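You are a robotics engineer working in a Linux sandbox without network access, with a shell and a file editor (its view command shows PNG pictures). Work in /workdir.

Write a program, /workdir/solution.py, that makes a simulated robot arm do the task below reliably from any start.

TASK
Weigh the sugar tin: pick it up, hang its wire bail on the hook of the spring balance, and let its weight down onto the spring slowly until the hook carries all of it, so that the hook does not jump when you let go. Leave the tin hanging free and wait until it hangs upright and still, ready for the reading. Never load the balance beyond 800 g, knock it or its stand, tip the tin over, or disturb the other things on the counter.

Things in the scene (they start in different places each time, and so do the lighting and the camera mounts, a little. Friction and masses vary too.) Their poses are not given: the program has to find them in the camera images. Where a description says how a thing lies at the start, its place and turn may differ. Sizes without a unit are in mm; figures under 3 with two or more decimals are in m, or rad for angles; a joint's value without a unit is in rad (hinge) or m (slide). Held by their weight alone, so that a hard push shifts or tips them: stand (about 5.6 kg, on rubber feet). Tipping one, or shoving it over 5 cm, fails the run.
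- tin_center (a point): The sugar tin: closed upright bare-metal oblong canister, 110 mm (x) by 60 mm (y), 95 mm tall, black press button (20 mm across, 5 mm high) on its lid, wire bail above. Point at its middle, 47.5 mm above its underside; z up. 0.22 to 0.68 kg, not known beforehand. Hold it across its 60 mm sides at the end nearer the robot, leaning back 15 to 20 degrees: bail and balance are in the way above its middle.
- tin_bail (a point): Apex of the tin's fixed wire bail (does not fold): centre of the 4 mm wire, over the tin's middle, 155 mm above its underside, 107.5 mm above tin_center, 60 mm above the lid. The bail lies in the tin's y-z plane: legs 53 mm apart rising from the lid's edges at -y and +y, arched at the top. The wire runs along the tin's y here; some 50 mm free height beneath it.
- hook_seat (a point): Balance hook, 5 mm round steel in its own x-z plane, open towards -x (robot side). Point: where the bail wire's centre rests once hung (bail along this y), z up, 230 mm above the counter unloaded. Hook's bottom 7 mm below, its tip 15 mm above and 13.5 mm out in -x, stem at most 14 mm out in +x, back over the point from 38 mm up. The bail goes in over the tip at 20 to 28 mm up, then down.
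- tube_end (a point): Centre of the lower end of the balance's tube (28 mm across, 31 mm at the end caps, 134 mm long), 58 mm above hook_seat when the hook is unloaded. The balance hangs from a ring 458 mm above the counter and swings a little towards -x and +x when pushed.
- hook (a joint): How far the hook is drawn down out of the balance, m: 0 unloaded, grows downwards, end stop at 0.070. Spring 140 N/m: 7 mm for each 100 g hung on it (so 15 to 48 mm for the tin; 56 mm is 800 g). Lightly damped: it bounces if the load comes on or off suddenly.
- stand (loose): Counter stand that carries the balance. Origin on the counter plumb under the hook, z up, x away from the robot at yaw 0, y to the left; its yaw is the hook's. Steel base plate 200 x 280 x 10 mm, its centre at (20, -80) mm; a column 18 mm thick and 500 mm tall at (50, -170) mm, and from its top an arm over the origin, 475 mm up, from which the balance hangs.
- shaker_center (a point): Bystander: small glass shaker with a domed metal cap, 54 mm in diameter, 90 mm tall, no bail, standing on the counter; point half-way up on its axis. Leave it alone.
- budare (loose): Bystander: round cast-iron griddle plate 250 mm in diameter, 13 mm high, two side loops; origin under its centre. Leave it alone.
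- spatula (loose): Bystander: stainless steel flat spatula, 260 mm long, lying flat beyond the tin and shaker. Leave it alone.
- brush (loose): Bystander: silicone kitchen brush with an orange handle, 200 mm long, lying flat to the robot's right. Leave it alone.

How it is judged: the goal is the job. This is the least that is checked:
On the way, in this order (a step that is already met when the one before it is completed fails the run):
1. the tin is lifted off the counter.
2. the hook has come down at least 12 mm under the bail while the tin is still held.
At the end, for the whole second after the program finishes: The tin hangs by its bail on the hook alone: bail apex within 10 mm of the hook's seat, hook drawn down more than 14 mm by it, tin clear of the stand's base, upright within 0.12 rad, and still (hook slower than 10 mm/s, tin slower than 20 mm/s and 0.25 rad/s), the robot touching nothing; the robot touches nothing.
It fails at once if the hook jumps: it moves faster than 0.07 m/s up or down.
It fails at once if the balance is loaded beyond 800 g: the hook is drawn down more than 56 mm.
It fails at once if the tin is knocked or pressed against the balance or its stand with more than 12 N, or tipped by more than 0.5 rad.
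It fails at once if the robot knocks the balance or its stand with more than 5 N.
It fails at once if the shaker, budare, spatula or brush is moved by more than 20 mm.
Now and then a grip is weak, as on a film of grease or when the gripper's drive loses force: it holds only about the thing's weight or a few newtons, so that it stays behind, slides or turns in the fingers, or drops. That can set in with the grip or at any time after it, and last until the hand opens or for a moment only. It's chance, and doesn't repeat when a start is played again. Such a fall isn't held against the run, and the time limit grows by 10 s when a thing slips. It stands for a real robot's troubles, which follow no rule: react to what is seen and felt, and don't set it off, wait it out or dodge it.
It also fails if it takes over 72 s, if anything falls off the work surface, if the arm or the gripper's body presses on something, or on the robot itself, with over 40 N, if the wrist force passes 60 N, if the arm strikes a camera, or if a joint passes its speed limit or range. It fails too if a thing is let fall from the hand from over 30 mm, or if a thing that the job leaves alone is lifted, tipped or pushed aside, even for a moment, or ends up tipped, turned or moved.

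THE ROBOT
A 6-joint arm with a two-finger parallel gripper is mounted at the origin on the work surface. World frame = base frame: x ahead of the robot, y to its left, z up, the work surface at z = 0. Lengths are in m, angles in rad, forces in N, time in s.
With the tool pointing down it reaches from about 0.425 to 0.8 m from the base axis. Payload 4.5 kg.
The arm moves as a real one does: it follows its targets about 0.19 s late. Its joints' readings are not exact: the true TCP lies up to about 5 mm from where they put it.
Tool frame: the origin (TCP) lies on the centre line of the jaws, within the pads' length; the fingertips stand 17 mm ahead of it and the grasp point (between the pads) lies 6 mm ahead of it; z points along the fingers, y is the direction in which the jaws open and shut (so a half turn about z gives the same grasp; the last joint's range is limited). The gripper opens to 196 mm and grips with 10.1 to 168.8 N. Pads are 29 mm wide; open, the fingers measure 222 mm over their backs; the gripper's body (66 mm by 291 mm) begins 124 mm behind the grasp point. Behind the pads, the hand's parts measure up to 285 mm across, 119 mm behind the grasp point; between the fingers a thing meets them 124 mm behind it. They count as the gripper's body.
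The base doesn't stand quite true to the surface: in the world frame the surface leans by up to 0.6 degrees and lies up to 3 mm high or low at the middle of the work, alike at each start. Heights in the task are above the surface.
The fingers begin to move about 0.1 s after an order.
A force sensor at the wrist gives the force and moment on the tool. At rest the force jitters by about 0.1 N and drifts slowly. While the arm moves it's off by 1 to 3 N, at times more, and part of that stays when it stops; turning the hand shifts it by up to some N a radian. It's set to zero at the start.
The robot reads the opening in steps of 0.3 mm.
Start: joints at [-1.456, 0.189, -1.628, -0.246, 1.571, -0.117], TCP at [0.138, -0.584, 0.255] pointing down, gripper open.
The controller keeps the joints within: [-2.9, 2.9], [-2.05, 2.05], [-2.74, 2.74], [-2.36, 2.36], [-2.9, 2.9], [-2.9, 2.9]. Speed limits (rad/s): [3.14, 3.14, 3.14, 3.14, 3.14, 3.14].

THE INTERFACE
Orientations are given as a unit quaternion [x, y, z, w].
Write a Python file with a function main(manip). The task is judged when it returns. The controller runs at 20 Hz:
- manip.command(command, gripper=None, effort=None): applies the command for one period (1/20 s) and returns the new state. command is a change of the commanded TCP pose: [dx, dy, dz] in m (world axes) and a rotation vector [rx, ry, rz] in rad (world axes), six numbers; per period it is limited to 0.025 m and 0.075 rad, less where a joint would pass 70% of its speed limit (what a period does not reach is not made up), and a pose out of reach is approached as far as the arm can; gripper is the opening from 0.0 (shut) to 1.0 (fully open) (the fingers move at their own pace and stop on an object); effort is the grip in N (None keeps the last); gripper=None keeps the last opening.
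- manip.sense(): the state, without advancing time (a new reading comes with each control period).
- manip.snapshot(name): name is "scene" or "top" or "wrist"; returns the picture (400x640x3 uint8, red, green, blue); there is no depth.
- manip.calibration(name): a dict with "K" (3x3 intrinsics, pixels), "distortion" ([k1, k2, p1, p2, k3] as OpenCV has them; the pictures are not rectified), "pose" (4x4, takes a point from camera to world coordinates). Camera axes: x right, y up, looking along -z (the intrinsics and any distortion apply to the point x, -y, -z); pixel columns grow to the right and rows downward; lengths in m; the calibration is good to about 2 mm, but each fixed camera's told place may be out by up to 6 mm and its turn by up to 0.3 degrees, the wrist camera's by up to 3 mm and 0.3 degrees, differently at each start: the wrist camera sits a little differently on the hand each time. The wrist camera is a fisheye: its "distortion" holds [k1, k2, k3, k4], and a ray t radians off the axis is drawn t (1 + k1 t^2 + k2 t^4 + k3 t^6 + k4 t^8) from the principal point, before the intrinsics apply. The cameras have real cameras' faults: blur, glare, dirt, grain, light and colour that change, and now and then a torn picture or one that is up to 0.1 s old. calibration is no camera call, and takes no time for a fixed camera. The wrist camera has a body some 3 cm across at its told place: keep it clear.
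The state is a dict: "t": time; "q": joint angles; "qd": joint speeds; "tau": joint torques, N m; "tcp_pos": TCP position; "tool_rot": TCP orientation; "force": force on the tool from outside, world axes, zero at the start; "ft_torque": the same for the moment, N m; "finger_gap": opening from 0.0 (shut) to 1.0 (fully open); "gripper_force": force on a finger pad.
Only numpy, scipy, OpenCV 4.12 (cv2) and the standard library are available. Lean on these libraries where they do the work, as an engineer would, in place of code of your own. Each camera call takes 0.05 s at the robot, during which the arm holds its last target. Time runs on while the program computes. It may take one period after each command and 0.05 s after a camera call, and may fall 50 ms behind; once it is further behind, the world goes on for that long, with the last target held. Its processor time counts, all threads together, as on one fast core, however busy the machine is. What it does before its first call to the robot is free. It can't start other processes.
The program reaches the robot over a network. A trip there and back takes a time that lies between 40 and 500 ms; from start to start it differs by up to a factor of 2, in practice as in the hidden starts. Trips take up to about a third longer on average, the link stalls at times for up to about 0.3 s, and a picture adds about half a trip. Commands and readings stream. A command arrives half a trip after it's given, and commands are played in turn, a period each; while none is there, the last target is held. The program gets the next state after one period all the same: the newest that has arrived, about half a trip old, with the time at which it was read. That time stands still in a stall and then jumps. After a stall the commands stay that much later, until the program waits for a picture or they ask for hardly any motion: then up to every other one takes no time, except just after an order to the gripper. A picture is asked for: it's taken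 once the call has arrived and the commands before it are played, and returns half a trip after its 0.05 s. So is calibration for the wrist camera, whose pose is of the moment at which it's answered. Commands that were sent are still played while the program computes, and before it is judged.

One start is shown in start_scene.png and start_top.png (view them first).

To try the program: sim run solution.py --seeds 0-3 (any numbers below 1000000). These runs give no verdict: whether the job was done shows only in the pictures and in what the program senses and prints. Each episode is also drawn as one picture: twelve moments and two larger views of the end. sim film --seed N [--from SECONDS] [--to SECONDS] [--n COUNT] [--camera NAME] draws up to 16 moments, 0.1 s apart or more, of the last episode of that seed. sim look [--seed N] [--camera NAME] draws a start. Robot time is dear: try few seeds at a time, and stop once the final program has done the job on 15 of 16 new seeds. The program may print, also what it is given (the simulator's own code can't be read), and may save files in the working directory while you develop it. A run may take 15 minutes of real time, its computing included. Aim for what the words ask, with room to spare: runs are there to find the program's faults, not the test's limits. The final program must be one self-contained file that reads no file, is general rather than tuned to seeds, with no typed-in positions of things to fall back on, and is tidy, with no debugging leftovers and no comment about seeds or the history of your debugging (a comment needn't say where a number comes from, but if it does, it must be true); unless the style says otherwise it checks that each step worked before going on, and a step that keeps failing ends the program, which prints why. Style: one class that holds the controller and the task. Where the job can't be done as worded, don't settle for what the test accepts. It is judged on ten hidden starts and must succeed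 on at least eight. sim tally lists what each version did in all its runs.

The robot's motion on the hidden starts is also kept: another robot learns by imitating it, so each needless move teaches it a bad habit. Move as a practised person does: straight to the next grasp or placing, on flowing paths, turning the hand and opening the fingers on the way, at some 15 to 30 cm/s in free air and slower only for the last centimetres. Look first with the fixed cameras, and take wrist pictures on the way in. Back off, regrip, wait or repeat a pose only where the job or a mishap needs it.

View /workdir/start_scene.png

View /workdir/start_top.png

```bash
cd /workdir; ls -la; sim --help; sim run --help; sim look --help; sim film --help; nproc; python3 -c "import matplotlib"
```

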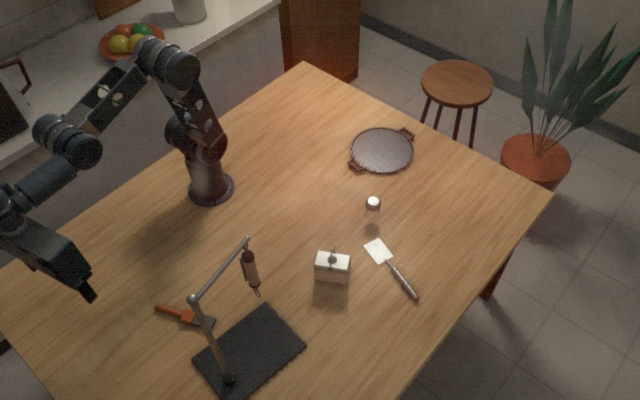

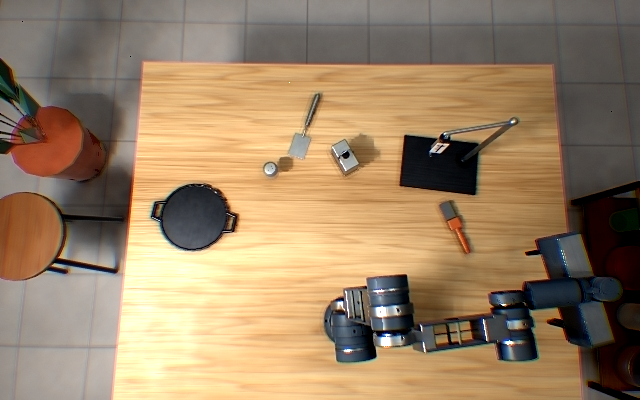

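```text
total 684
drwxr-xr-x  3 agent agent   4096 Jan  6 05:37 .
drwxr-xr-x 23 root  root    4096 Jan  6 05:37 ..
drwxr-xr-x  2 agent agent   4096 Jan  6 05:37 pics
-rw-r--r--  1 agent agent 378461 Jan  1  1970 start_scene.png
-rw-r--r--  1 agent agent 304298 Jan  1  1970 start_top.png
usage: sim [-h] {run,look,film,tally} ...

positional arguments:
  {run,look,film,tally}

options:
  -h, --help            show this help message and exit
usage: sim run [-h] [--seeds SEEDS] [--film] program

positional arguments:
  program

options:
  -h, --help     show this help message and exit
  --seeds SEEDS
  --film
usage: sim look [-h] [--seed SEED] [--camera CAMERA]

options:
  -h, --help       show this help message and exit
  --seed SEED
  --camera CAMERA
usage: sim film [-h] [--seed SEED] [--from START] [--to STOP] [--n N]
                [--camera CAMERA]

options:
  -h, --help       show this help message and exit
  --seed SEED
  --from START
  --to STOP
  --n N
  --camera CAMERA
4
Traceback (most recent call last):
  File "<string>", line 1, in <module>
    import matplotlib
ModuleNotFoundError: No module named 'matplotlib'
```

```bash
cd /workdir; ls pics; for s in 0 1; do sim look --seed $s; done; sim look --seed 0 --camera wrist; ls pics; sim tally; python3 -V
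cat > probe.py <<'E'
import numpy as np, cv2, pickle, time
def main(m):
    s=m.sense(); print(s)
    for n in ("scene","top","wrist"):
        c=m.calibration(n); print(n,c)
        im=m.snapshot(n); print(m.sense()['t'])
E
sim run probe.py --seeds 0
```

```text
picture: /workdir/pics/look_1.png
picture: /workdir/pics/look_2.png
picture: /workdir/pics/look_3.png
look_1.png
look_2.png
look_3.png
no runs yet
Python 3.13.15
seed 0: ran (1.88 s)
  peaks (forces smoothed over 0.04 s; joint_speed as a share of its limit): {'wrist_N': 0.04, 'joint_speed': 0.0}
  printed:
    {'t': 0.0, 'q': array([-1.45601777,  0.18887158, -1.62873633, -0.24561566,  1.57080321,
           -0.11704765]), 'qd': array([ 4.11642109e-04, -8.70587094e-04, -9.80091787e-04,  4.61486089e-05,
           -4.47400991e-04,  1.60285022e-04]), 'tau': array([-3.11095102e-02, -4.30603688e+01,  2.91910499e+01, -8.20487617e+00,
           -2.85023574e-02,  1.03525637e-02]), 'tcp_pos': array([ 0.13780128, -0.5835539 ,  0.25497302]), 'tool_rot': array([ 7.84141191e-01, -6.20582174e-01, -4.19905082e-04, -4.25730772e-04]), 'force': array([0., 0., 0.]), 'ft_torque': array([-2.85252440e-05, -4.01359296e-04,  2.42786412e-04]), 'gripper_force': 0.0, 'finger_gap': 0.9994096692111959}
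    scene {'K': array([[507.11111111,   0.        , 324.72222222],
           [  0.        , 507.11111111, 212.83333333],
           [  0.        ,   0.        ,   1.        ]]), 'distortion': array([-0.0007,  0.    ,  0.    ,  0.    ,  0.    ]), 'pose': array([[ 7.55434466e-01, -5.32814182e-01,  3.81349990e-01,
             1.10870284e+00],
           [ 6.55224097e-01,  6.14646455e-01, -4.39193714e-01,
            -5.96265659e-01],
           [-3.86779841e-04,  5.81651771e-01,  8.13437808e-01,
             1.45161545e+00],
           [ 0.00000000e+00,  0.00000000e+00,  0.00000000e+00,
             1.00000000e+00]])}
    0.1333
    top {'K': array([[492. ,   0. , 319.6],
           [  0. , 492. , 169. ],
           [  0. ,   0. ,   1. ]]), 'distortion': array([ 0.16, -0.22,  0.  ,  0.  ,  0.  ]), 'pose': array([[-0.01927749,  0.97624379, -0.21581575,  0.15807856],
           [-0.99980578, -0.01793833,  0.00816235,  0.08802685],
           [ 0.00409707,  0.21593118,  0.97639999,  1.84687012],
           [ 0.        ,  0.        ,  0.        ,  1.        ]])}
    0.2667
    wrist {'K': array([[419.3,   0. , 319.5],
           [  0. , 419. , 199.5],
           [  0. ,   0. ,   1. ]]), 'distortion': array([-0.012,  0.   ,  0.   ,  0.   ]), 'pose': array([[-0.9734743 ,  0.22528256,  0.03994435,  0.17435813],
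           [-0.22879117, -0.95732299, -0.17659923, -0.64175543],
           [-0.00154509, -0.18105372,  0.98347199,  0.48287951],
           [ 0.        ,  0.        ,  0.        ,  1.        ]])}
    0.5417
1 run
```

View /workdir/pics/look_1.png

View /workdir/pics/look_2.png

View /workdir/pics/look_3.png

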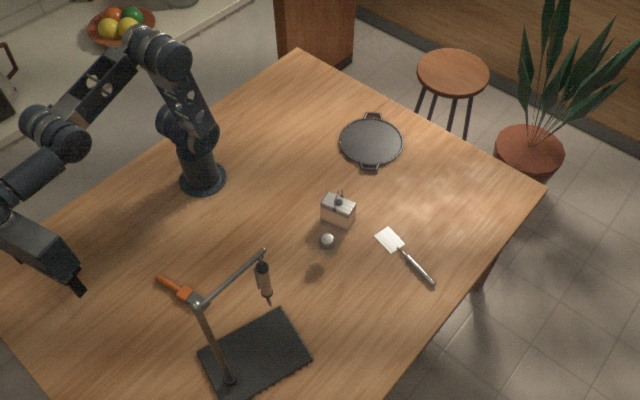

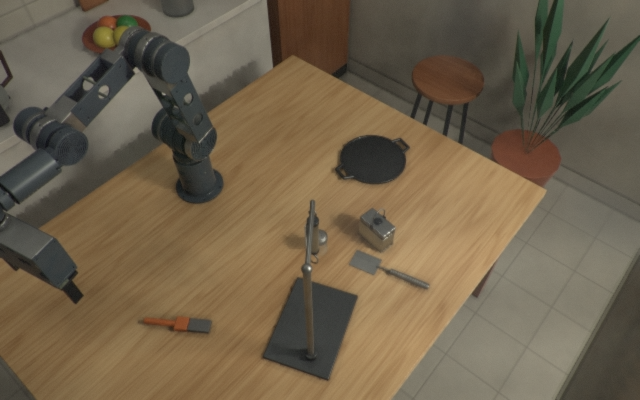

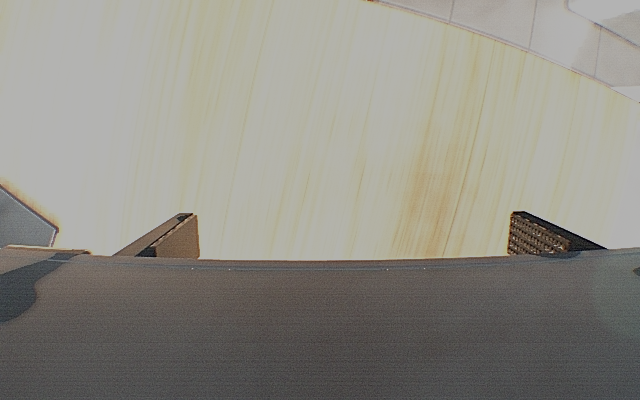

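```bash
cd /workdir; mkdir -p d; cat > probe.py <<'E'
import numpy as np, cv2, pickle, time
def main(m):
    d={}
    for n in ("scene","top","wrist"):
        d[n]=(m.snapshot(n),m.calibration(n))
    d['s']=m.sense()
    tag='%08d'%(abs(d['top'][1]['pose'][0,3])*1e8%1e8)
    pickle.dump(d,open('d/start_%s.pkl'%tag,'wb')); print('TAG',tag,d['s']['t'])
E
sim run probe.py --seeds 0-19 > probe.log; grep -E "seed|TAG" probe.log | paste - - ; ls d pics
```

```text
seed 0: ran (1.89 s)	    TAG 15807855 0.55
seed 1: ran (1.74 s)	    TAG 14049905 0.4167
seed 2: ran (1.97 s)	    TAG 15190999 0.6417
seed 3: ran (1.89 s)	    TAG 16493625 0.5583
seed 4: ran (1.76 s)	    TAG 14154311 0.4333
seed 5: ran (2.04 s)	    TAG 15048369 0.7083
seed 6: ran (1.93 s)	    TAG 17764142 0.5833
seed 7: ran (1.86 s)	    TAG 13735119 0.5167
seed 8: ran (1.87 s)	    TAG 17246626 0.5417
seed 9: ran (1.97 s)	    TAG 15084849 0.625
seed 10: ran (1.81 s)	    TAG 17726946 0.4833
seed 11: ran (1.81 s)	    TAG 14742359 0.475
seed 12: ran (1.76 s)	    TAG 16011080 0.4333
seed 13: ran (1.82 s)	    TAG 17476291 0.4917
seed 14: ran (1.91 s)	    TAG 17166248 0.5667
seed 15: ran (1.92 s)	    TAG 14789925 0.575
seed 16: ran (1.74 s)	    TAG 15140095 0.4167
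seed 17: ran (1.89 s)	    TAG 17854558 0.55
seed 18: ran (1.88 s)	    TAG 16114237 0.55
seed 19: ran (2.0 s)	    TAG 17407503 0.6667
d:
start_13735119.pkl
start_14049905.pkl
start_14154311.pkl
start_14742359.pkl
start_14789925.pkl
start_15048369.pkl
start_15084849.pkl
start_15140095.pkl
start_15190999.pkl
start_15807855.pkl
start_16011080.pkl
start_16114237.pkl
start_16493625.pkl
start_17166248.pkl
start_17246626.pkl
start_17407503.pkl
start_17476291.pkl
start_17726946.pkl
start_17764142.pkl
start_17854558.pkl

pics:
look_1.png
look_2.png
look_3.png
```

```bash
cd /workdir; i=0; for t in $(grep TAG probe.log | awk '{print $2}'); do mv d/start_$t.pkl d/s$i.pkl; i=$((i+1)); done
cat > mont.py <<'E'
import numpy as np, cv2, pickle
D=[pickle.load(open(f'd/s{i}.pkl','rb')) for i in range(20)]
for n,sl in (('top',np.s_[50:270,130:550]),('scene',np.s_[150:400,130:500])):
    ims=[d[n][0][sl][...,::-1] for d in D]
    cv2.imwrite(f'm_{n}.png',np.vstack([np.hstack(ims[r*4:r*4+4]) for r in range(5)]))
E
python3 mont.py
```

View /workdir/m_top.png

View /workdir/m_scene.png

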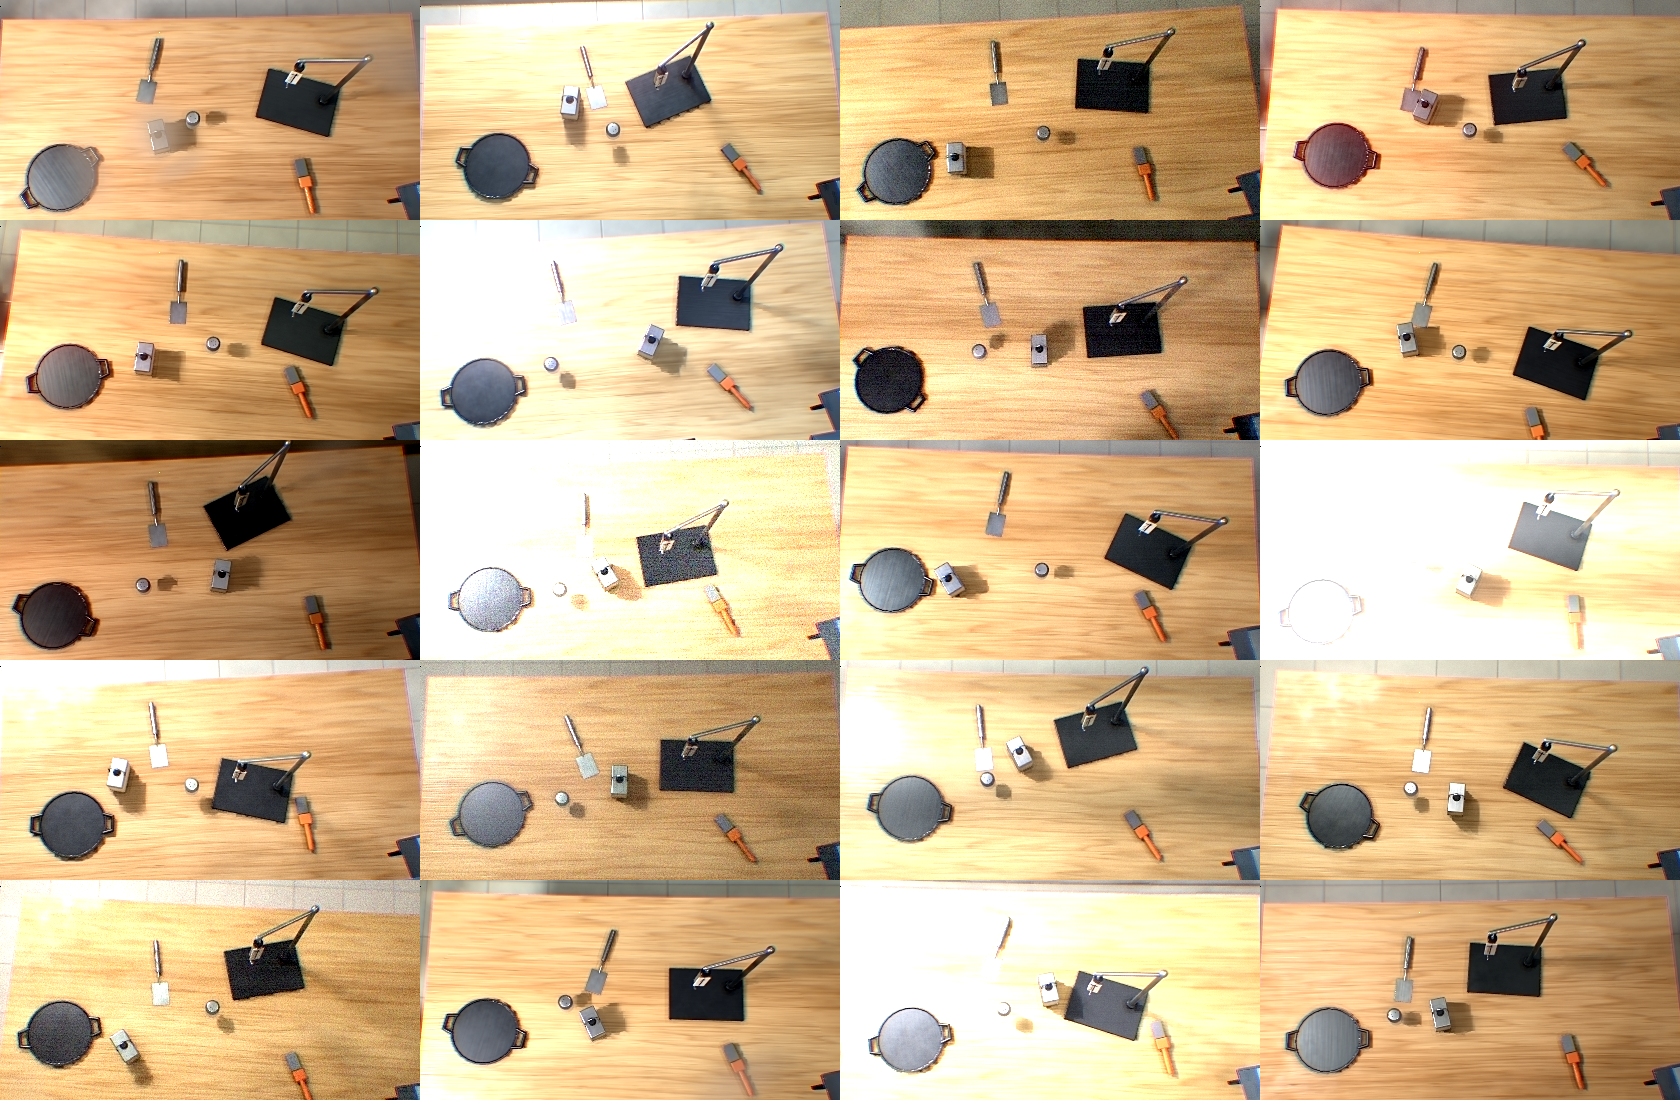

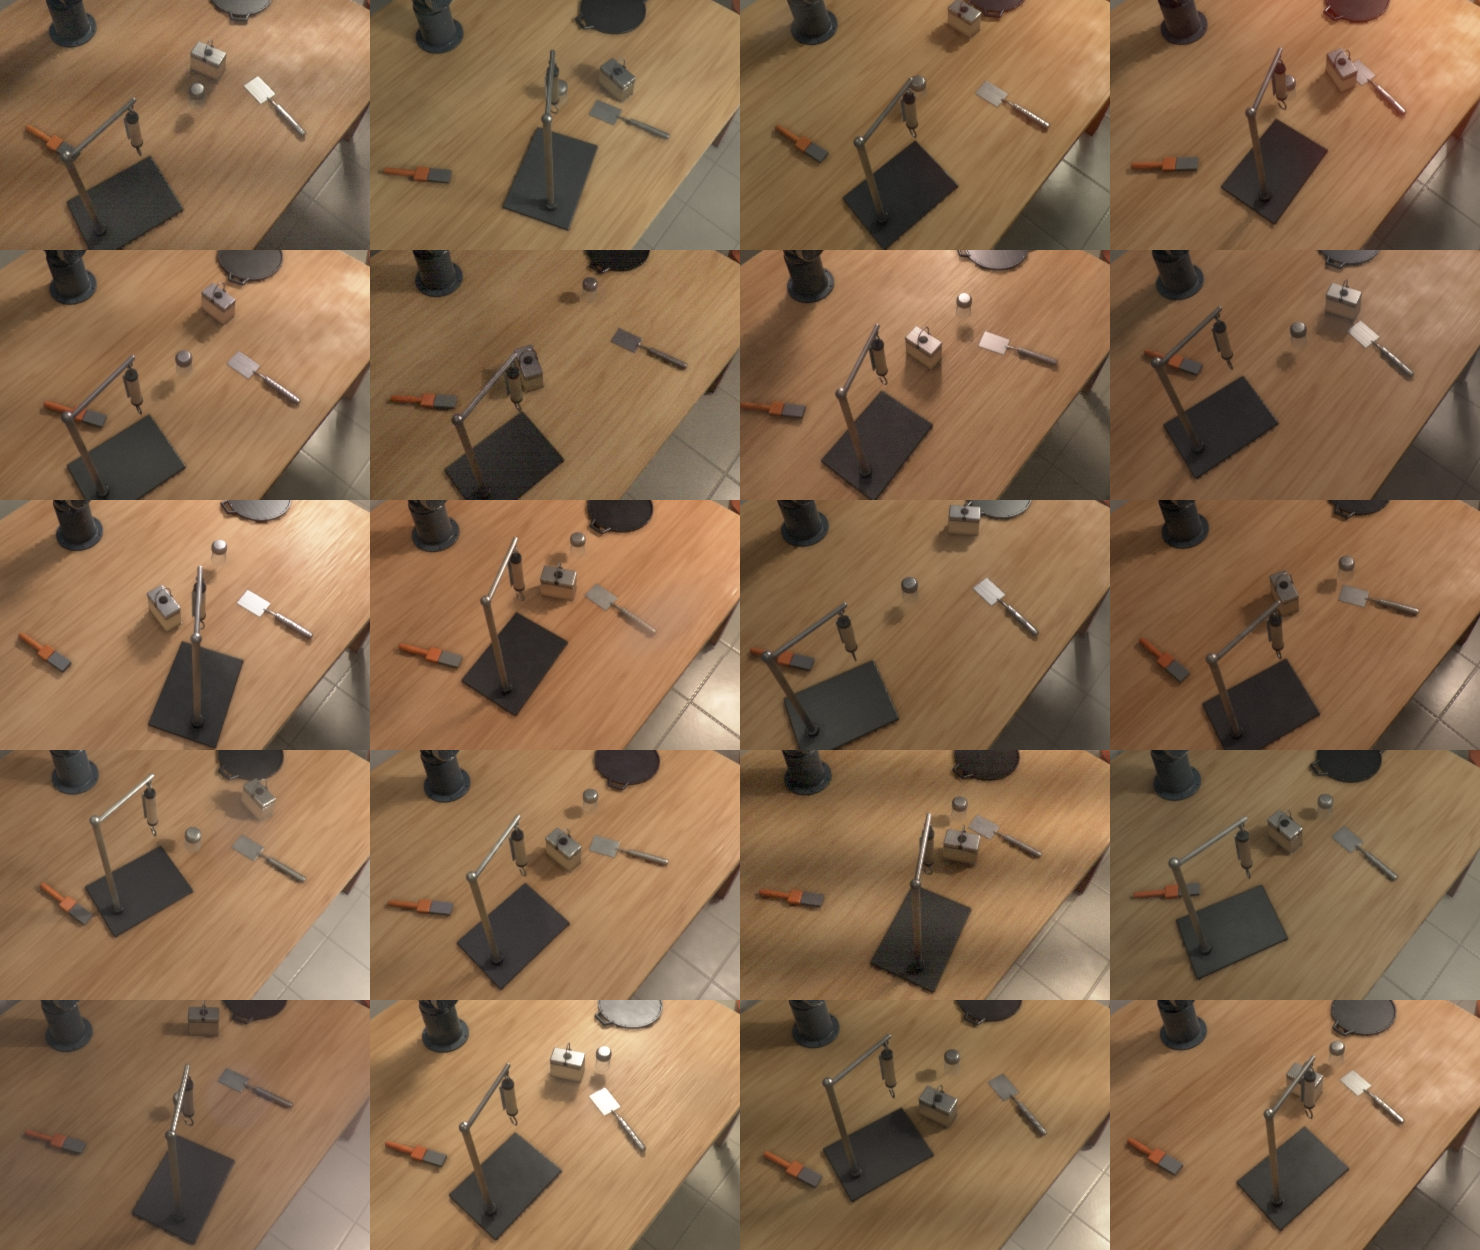

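```bash
cd /workdir; cat > z.py <<'E'
import numpy as np, cv2, pickle
D=[pickle.load(open(f'd/s{i}.pkl','rb')) for i in range(20)]
a=[cv2.resize(D[i]['scene'][0][220:400,170:370,::-1],None,fx=4,fy=4,interpolation=cv2.INTER_CUBIC) for i in (17,12)]
b=[cv2.resize(D[i]['top'][0][60:240,330:530,::-1],None,fx=4,fy=4,interpolation=cv2.INTER_CUBIC) for i in (17,12)]
cv2.imwrite('z.png',np.vstack([np.hstack(a),np.hstack(b)]))
from scipy.spatial.transform import Rotation as R
for d in D[:8]:
    s=d['s'];T=np.eye(4);T[:3,:3]=R.from_quat(s['tool_rot']).as_matrix();T[:3,3]=s['tcp_pos']
    X=np.linalg.inv(T)@d['wrist'][1]['pose'];print(X[:3,3].round(4),R.from_matrix(X[:3,:3]).as_euler('xyz',degrees=True).round(2),d['wrist'][1]['K'][0],d['top'][1]['K'][0])
ims=[cv2.resize(d['wrist'][0][...,::-1],None,fx=.6,fy=.6) for d in D]
cv2.imwrite('m_w.png',np.vstack([np.hstack(ims[r*4:r*4+4]) for r in range(5)]))
E
python3 z.py
```

View /workdir/z.png

View /workdir/m_w.png

```text
[ 0.0648 -0.0222 -0.2279] [ 1.6963e+02 -8.0000e-02  9.0050e+01] [419.3   0.  319.5] [492.    0.  319.6]
[ 0.0648 -0.0222 -0.228 ] [ 1.6963e+02 -8.0000e-02  9.0050e+01] [419.3   0.  319.5] [492.    0.  319.6]
[ 0.0648 -0.0222 -0.2279] [ 1.6963e+02 -8.0000e-02  9.0050e+01] [419.3   0.  319.5] [492.    0.  319.6]
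[ 0.0648 -0.0222 -0.2279] [ 1.6963e+02 -8.0000e-02  9.0060e+01] [419.3   0.  319.5] [492.    0.  319.6]
[ 0.0648 -0.0222 -0.228 ] [ 1.6964e+02 -8.0000e-02  9.0060e+01] [419.3   0.  319.5] [492.    0.  319.6]
[ 0.0648 -0.0222 -0.2279] [ 1.6963e+02 -8.0000e-02  9.0060e+01] [419.3   0.  319.5] [492.    0.  319.6]
[ 0.0648 -0.0222 -0.2279] [ 1.6963e+02 -8.0000e-02  9.0050e+01] [419.3   0.  319.5] [492.    0.  319.6]
[ 0.0648 -0.0222 -0.228 ] [ 1.6963e+02 -8.0000e-02  9.0050e+01] [419.3   0.  319.5] [492.    0.  319.6]
```

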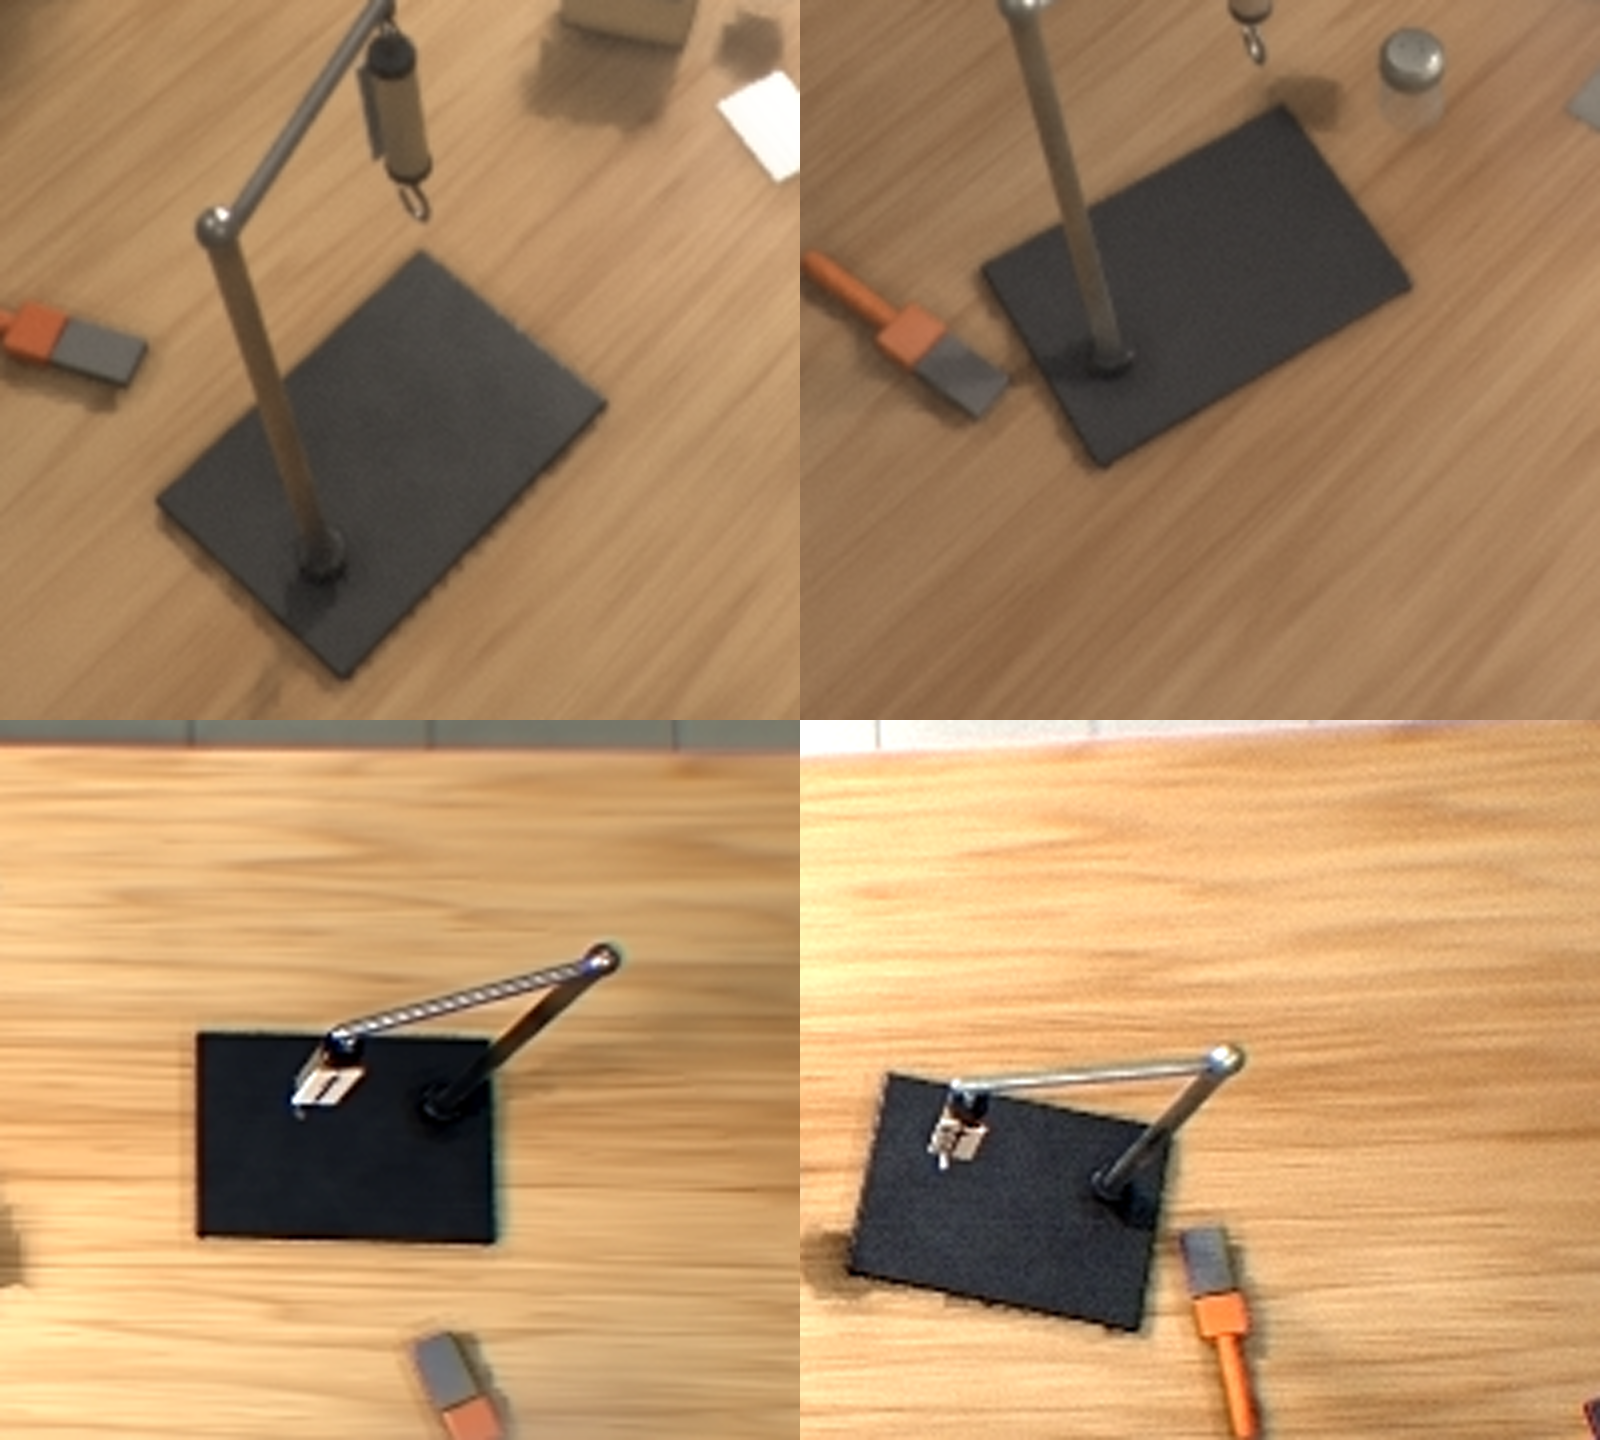

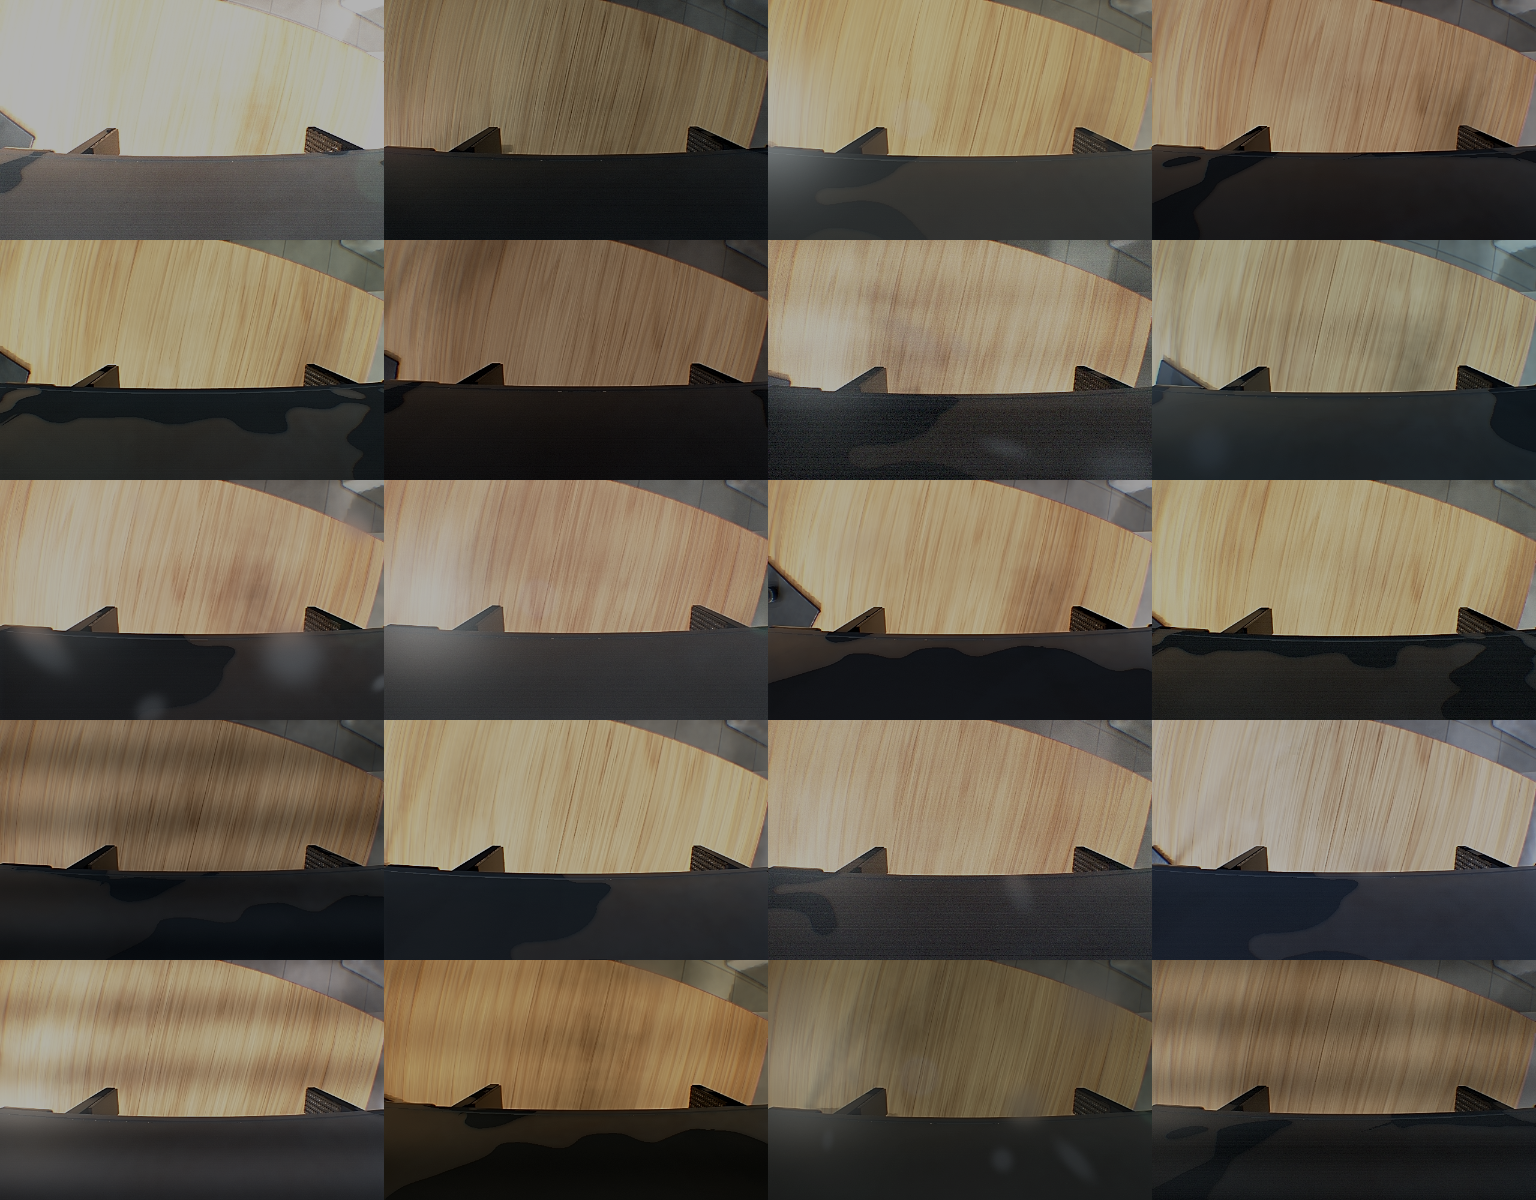

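```bash
cd /workdir; cat > vis.py <<'E'
import numpy as np, cv2
from types import SimpleNamespace
from scipy.spatial.transform import Rotation
cv2.setNumThreads(1)

def pose(position=(0,0,0), rotvec=(0,0,0)):
    T=np.eye(4); T[:3,:3]=cv2.Rodrigues(np.asarray(rotvec,float))[0]; T[:3,3]=position; return T
def flat(x,y,yaw,z=0.): return pose((x,y,z),(0,0,yaw))
def apply(T,P): return np.asarray(P)@T[:3,:3].T+T[:3,3]
inv=np.linalg.inv

def make_view(image,cal):
    f=np.sqrt(image.astype(np.float32)+8)*16
    return SimpleNamespace(image=image,f=cv2.GaussianBlur(f,(0,0),0.7),K=cal['K'],dist=np.asarray(cal['distortion']),pose=cal['pose'])

def project(view,P,cam=None):
    cam=view.pose if cam is None else cam
    c=(P-cam[:3,3])@cam[:3,:3]
    xy=c[...,:2]*(1,-1)/np.maximum(-c[...,2:],1e-3)
    r2=(xy**2).sum(-1,keepdims=True)
    if len(view.dist)==4:
        r=np.sqrt(r2)+1e-9; t=np.arctan(r)
        xy=xy*t*np.polyval(np.r_[view.dist[::-1],1],t*t)/r
    else:
        k1,k2,_,_,k3=view.dist
        xy=xy*np.polyval([k3,k2,k1,1],np.minimum(r2,0.8))
    return xy*np.diag(view.K)[:2]+view.K[:2,2]

def sample(img,px):
    px=px.astype(np.float32)
    return cv2.remap(img,px[...,0],px[...,1],cv2.INTER_LINEAR,borderMode=cv2.BORDER_REPLICATE)

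def orient(f,floor):
    gx,gy=cv2.Sobel(f,-1,1,0,scale=1/8),cv2.Sobel(f,-1,0,1,scale=1/8)
    one=np.full((1,3),1/3)
    xx,yy,xy=(cv2.transform(a*b,one) for a,b in((gx,gx),(gy,gy),(gx,gy)))
    n=xx+yy+floor**2
    return np.dstack([(xx-yy)/n,2*xy/n])

def line(a,b,step):
    a,b=np.array(a,float),np.array(b,float); L=np.linalg.norm(b-a); n=max(2,int(L/step))
    s=(np.arange(n)+.5)/n
    return np.hstack([a+s[:,None]*(b-a),np.tile((b-a)/L,(n,1))])
def box(eye,lo,hi,step):
    out=[]
    for ax in range(3):
        u,v=(ax+1)%3,(ax+2)%3
        for su,cu in((-1,lo[u]),(1,hi[u])):
            for sv,cv in((-1,lo[v]),(1,hi[v])):
                if su*(eye[u]-cu)>0 or sv*(eye[v]-cv)>0:
                    a=np.zeros(3);a[u],a[v],a[ax]=cu,cv,lo[ax];b=a.copy();b[ax]=hi[ax]
                    out.append(line(a,b,step))
    return np.vstack(out)
def rod(eye,axis,r):
    side=np.cross(axis[:,3:],axis[:,:3]-eye); side*=r/np.linalg.norm(side,axis=1,keepdims=True)
    off=np.hstack([side,0*side])
    return np.vstack([axis+off,axis-off])
def ring(c,r,n,a0=0,a1=2*np.pi):
    a=a0+(a1-a0)*(np.arange(n)+.5)/n
    return np.c_[c[0]+r*np.cos(a),c[1]+r*np.sin(a),np.full(n,c[2]),-np.sin(a),np.cos(a),0*a]

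def tin_far(eye):
    return np.vstack([box(eye,(-.055,-.03,0),(.055,.03,.095),.012),ring((0,0,.098),.0105,14)])
def stand_far(eye):
    b=box(eye,(-.08,-.22,.0),(.12,.06,.010),.015)
    return np.vstack([b[b[:,2]>.009],rod(eye,line((.05,-.17,.05),(.05,-.17,.45),.03),.009),rod(eye,line((.05,-.17,.475),(0,0,.475),.02),.006)])

def edge_score(view,model,Ts):
    """mean agreement for poses Ts (n,4,4)"""
    T0=Ts[len(Ts)//2]
    E=model(apply(inv(T0),view.pose[:3,3]))
    P=np.einsum('nij,mj->nmi',Ts[:,:3,:3],E[:,:3])+Ts[:,None,:3,3]
    p0=apply(T0,E[:,:3])
    t=project(view,p0+1e-3*E[:,3:]@T0[:3,:3].T)-project(view,p0)
    a=2*np.arctan2(t[:,1],t[:,0])
    o=sample(view.orient,project(view,P))
    return -(o[...,0]@np.cos(a)+o[...,1]@np.sin(a))/len(a)

def search(views,model,step,yaws):
    xs,ys=np.arange(.3,.9,step),np.arange(-.55,.55,step)
    G=np.stack(np.meshgrid(xs,ys,indexing='ij'),-1)
    return G

def candidates(views,outline,z,step,yaws,dark=None,count=6):
    xs,ys=np.arange(.25,.95,step),np.arange(-.7,.6,step)
    G=np.stack(np.meshgrid(xs,ys,[z],indexing='ij'),-1)[:,:,0]
    found=[]
    half=int(np.linalg.norm(outline[:,:2],axis=1).max()/step)+2
    for v in views:
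        o=orient(sample(v.f,project(v,G)),5.)
        o=cv2.GaussianBlur(o,(0,0),.7)
        pad=np.pad(o,((half,half),(half,half),(0,0)))
        pad=[np.ascontiguousarray(pad[...,k]) for k in(0,1)]
        S=[]
        for yaw in yaws:
            T=flat(0,0,yaw); p=np.round(apply(T,outline[:,:3])[:,:2]/step).astype(int)+half
            t=outline[:,3:]@T[:3,:3].T; a=2*np.arctan2(t[:,0],t[:,1])
            k=np.zeros((2*half+1,)*2+(2,),np.float32); k[p[:,0],p[:,1]]=-np.c_[np.cos(a),np.sin(a)]/len(a)
            S.append(sum(cv2.matchTemplate(pad[c],np.ascontiguousarray(k[...,c]),cv2.TM_CCORR) for c in(0,1)))
        S=np.array(S); best=S.max(0)
        for _ in range(count):
            i,j=np.unravel_index(best.argmax(),best.shape)
            found.append((xs[i],ys[j],yaws[S[:,i,j].argmax()],best[i,j]))
            best[max(i-6,0):i+7,max(j-6,0):j+7]=-1
    return found

def grid(x,y,yaw,span,step):
    d=np.arange(-span,span+1e-6,step); Ts=np.tile(flat(x,y,yaw),(len(d)**2,1,1))
    Ts[:,0,3]+=np.repeat(d,len(d)); Ts[:,1,3]+=np.tile(d,len(d)); return Ts

def locate(views,model,cands):
    res=[]
    for x,y,yaw,_ in cands:
        Ts=grid(x,y,yaw,.018,.003)
        S=[edge_score(v,model,Ts).reshape(13,13).astype(np.float32) for v in views]
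        tot=sum(cv2.dilate(s,np.ones((5,5))) for s in S)
        res.append((tot.max(),x,y,yaw))
    res.sort(reverse=True)
    _,x,y,yaw=res[0]
    best=(-9,)
    for a in yaw+np.radians(np.arange(-6,6.1,1)):
        Ts=grid(x,y,a,.018,.002)
        S=[edge_score(v,model,Ts) for v in views]
        sc=sum(s.max() for s in S)
        if sc>best[0]: best=(sc,a,[Ts[s.argmax(),:2,3] for s in S],[s.max() for s in S])
    second=[r for r in res if np.hypot(r[1]-x,r[2]-y)>.04]
    return best,res[0][0],second[0][0] if second else 0
def draw(img,view,model,T,scale=1,col=(0,255,0)):
    E=model(apply(inv(T),view.pose[:3,3]))
    for p in project(view,apply(T,E[:,:3])):
        cv2.circle(img,tuple(int(round(c)) for c in ((p+.5)*scale-.5)),1 if scale>1 else 0,col,-1)
E
cat > t1.py <<'E'
from vis import *
import pickle,time
out={}
for i in range(20):
    d=pickle.load(open(f'd/s{i}.pkl','rb'))
    t0=time.process_time()
    V=[make_view(*d[n]) for n in('top','scene')]
    for v in V: v.orient=orient(v.f,5.)
    lid=box((0,0,9),(-.055,-.03,0),(.055,.03,.095),.004); lid=np.vstack([lid[lid[:,2]>.094],ring((0,0,.1),.0105,16)])
    c=candidates(V,lid,.095,.004,np.radians(np.arange(-90,90,7.5)))
    b,s1,s2=locate(V,tin_far,c)
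    pl=box((0,0,9),(-.1,-.14,0),(.1,.14,.01),.008); pl=pl[pl[:,2]>.009]
    c=candidates(V,pl,.01,.008,np.radians(np.arange(-60,61,4)),count=2)
    c=[(*apply(flat(x,y,a),(-.02,.08,0))[:2],a,s) for x,y,a,s in c]
    b2,u1,u2=locate(V,stand_far,c)
    print(i,'tin %.2f/%.2f'%(s1,s2),b[2][0].round(3),((b[2][1]-b[2][0])*1e3).round(),round(np.degrees(b[1])),np.round(b[3],2),'| stand %.2f/%.2f'%(u1,u2),b2[2][0].round(3),((b2[2][1]-b2[2][0])*1e3).round(),round(np.degrees(b2[1])),np.round(b2[3],2),'%.2f'%(time.process_time()-t0))
    out[i]=(np.r_[np.mean(b[2],0),b[1]],np.r_[np.mean(b2[2],0),b2[1]])
pickle.dump(out,open('d/coarse.pk','wb'))
E
OMP_NUM_THREADS=1 python3 t1.py
```

```text
0 tin 0.81/0.48 [0.492 0.192] [-14.   6.] 14 [0.3  0.52] | stand 1.27/0.41 [ 0.629 -0.26 ] [-16.   4.] -17 [0.78 0.54] 0.42
1 tin 0.89/0.38 [0.622 0.24 ] [  6. -12.] -7 [0.53 0.36] | stand 1.31/0.77 [ 0.616 -0.072] [ 12. -12.] 21 [0.77 0.59] 0.42
2 tin 0.89/0.47 [0.43  0.356] [-12.   4.] 1 [0.47 0.43] | stand 1.44/0.45 [ 0.679 -0.18 ] [-14.  12.] -8 [0.8  0.65] 0.41
3 tin 0.82/0.38 [0.58  0.192] [0. 2.] -22 [0.42 0.42] | stand 1.41/0.39 [ 0.611 -0.122] [0. 4.] 7 [0.79 0.66] 0.42
4 tin 0.90/0.48 [0.468 0.256] [-4.  8.] -3 [0.56 0.45] | stand 1.20/0.33 [ 0.627 -0.26 ] [-2.  4.] -14 [0.78 0.5 ] 0.44
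5 tin 0.98/0.40 [ 0.522 -0.078] [-2.  0.] -30 [0.56 0.42] | stand 1.34/0.47 [ 0.663 -0.256] [-2.  2.] -9 [0.83 0.52] 0.43
6 tin 0.87/0.41 [0.512 0.036] [4. 4.] 2 [0.55 0.49] | stand 1.31/0.69 [ 0.586 -0.204] [2. 4.] 5 [0.81 0.57] 0.44
7 tin 1.08/0.50 [0.542 0.26 ] [-6.  2.] 19 [0.55 0.53] | stand 1.40/0.55 [ 0.509 -0.226] [-8.  4.] -15 [0.85 0.59] 0.44
8 tin 0.94/0.41 [ 0.482 -0.046] [ 8. -2.] -14 [0.48 0.47] | stand 1.48/0.54 [ 0.687 -0.103] [ 6. -2.] 23 [0.78 0.72] 0.45
9 tin 0.88/0.37 [0.512 0.108] [-12.   0.] 31 [0.42 0.46] | stand 1.44/0.60 [ 0.549 -0.1  ] [-10.   4.] 8 [0.7  0.74] 0.45
10 tin 1.07/0.57 [0.446 0.37 ] [2. 2.] 34 [0.57 0.56] | stand 1.16/0.34 [ 0.6   -0.306] [0. 8.] -25 [0.79 0.56] 0.44
11 tin 0.80/0.51 [0.468 0.024] [ 0. -8.] -24 [0.39 0.42] | stand 1.22/0.40 [ 0.671 -0.208] [ 2. -2.] -17 [0.71 0.56] 0.45
12 tin 0.81/0.48 [0.584 0.344] [  6. -10.] -13 [0.52 0.31] | stand 1.33/0.52 [ 0.509 -0.078] [ 6. -8.] -14 [0.74 0.66] 0.46
13 tin 0.98/0.42 [0.542 0.052] [-8. -2.] -3 [0.6  0.45] | stand 1.33/0.52 [ 0.594 -0.169] [-8.  0.] -3 [0.76 0.65] 0.44
14 tin 1.00/0.37 [0.628 0.12 ] [-2.  4.] 27 [0.56 0.48] | stand 1.38/0.65 [ 0.683 -0.103] [-2.  2.] 17 [0.81 0.63] 0.44
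15 tin 0.94/0.57 [0.464 0.076] [0. 0.] -4 [0.57 0.43] | stand 1.31/0.32 [ 0.572 -0.191] [4. 0.] -24 [0.76 0.56] 0.44
16 tin 1.07/0.56 [0.37  0.314] [ 6. 14.] 36 [0.6  0.52] | stand 1.21/0.56 [ 0.672 -0.116] [ 6. 12.] 13 [0.76 0.52] 0.44
17 tin 1.02/0.50 [0.444 0.166] [12. -6.] 24 [0.49 0.56] | stand 1.46/0.54 [ 0.552 -0.18 ] [14. -8.] 0 [0.81 0.66] 0.43
18 tin 0.84/0.56 [0.572 0.034] [ 4. -2.] 13 [0.44 0.42] | stand 1.32/0.56 [ 0.525 -0.112] [8. 2.] -16 [0.72 0.6 ] 0.43
19 tin 0.63/0.48 [0.5   0.114] [-4. -2.] 11 [0.49 0.2 ] | stand 1.40/0.43 [ 0.678 -0.055] [-12.  -6.] -5 [0.77 0.64] 0.44
```

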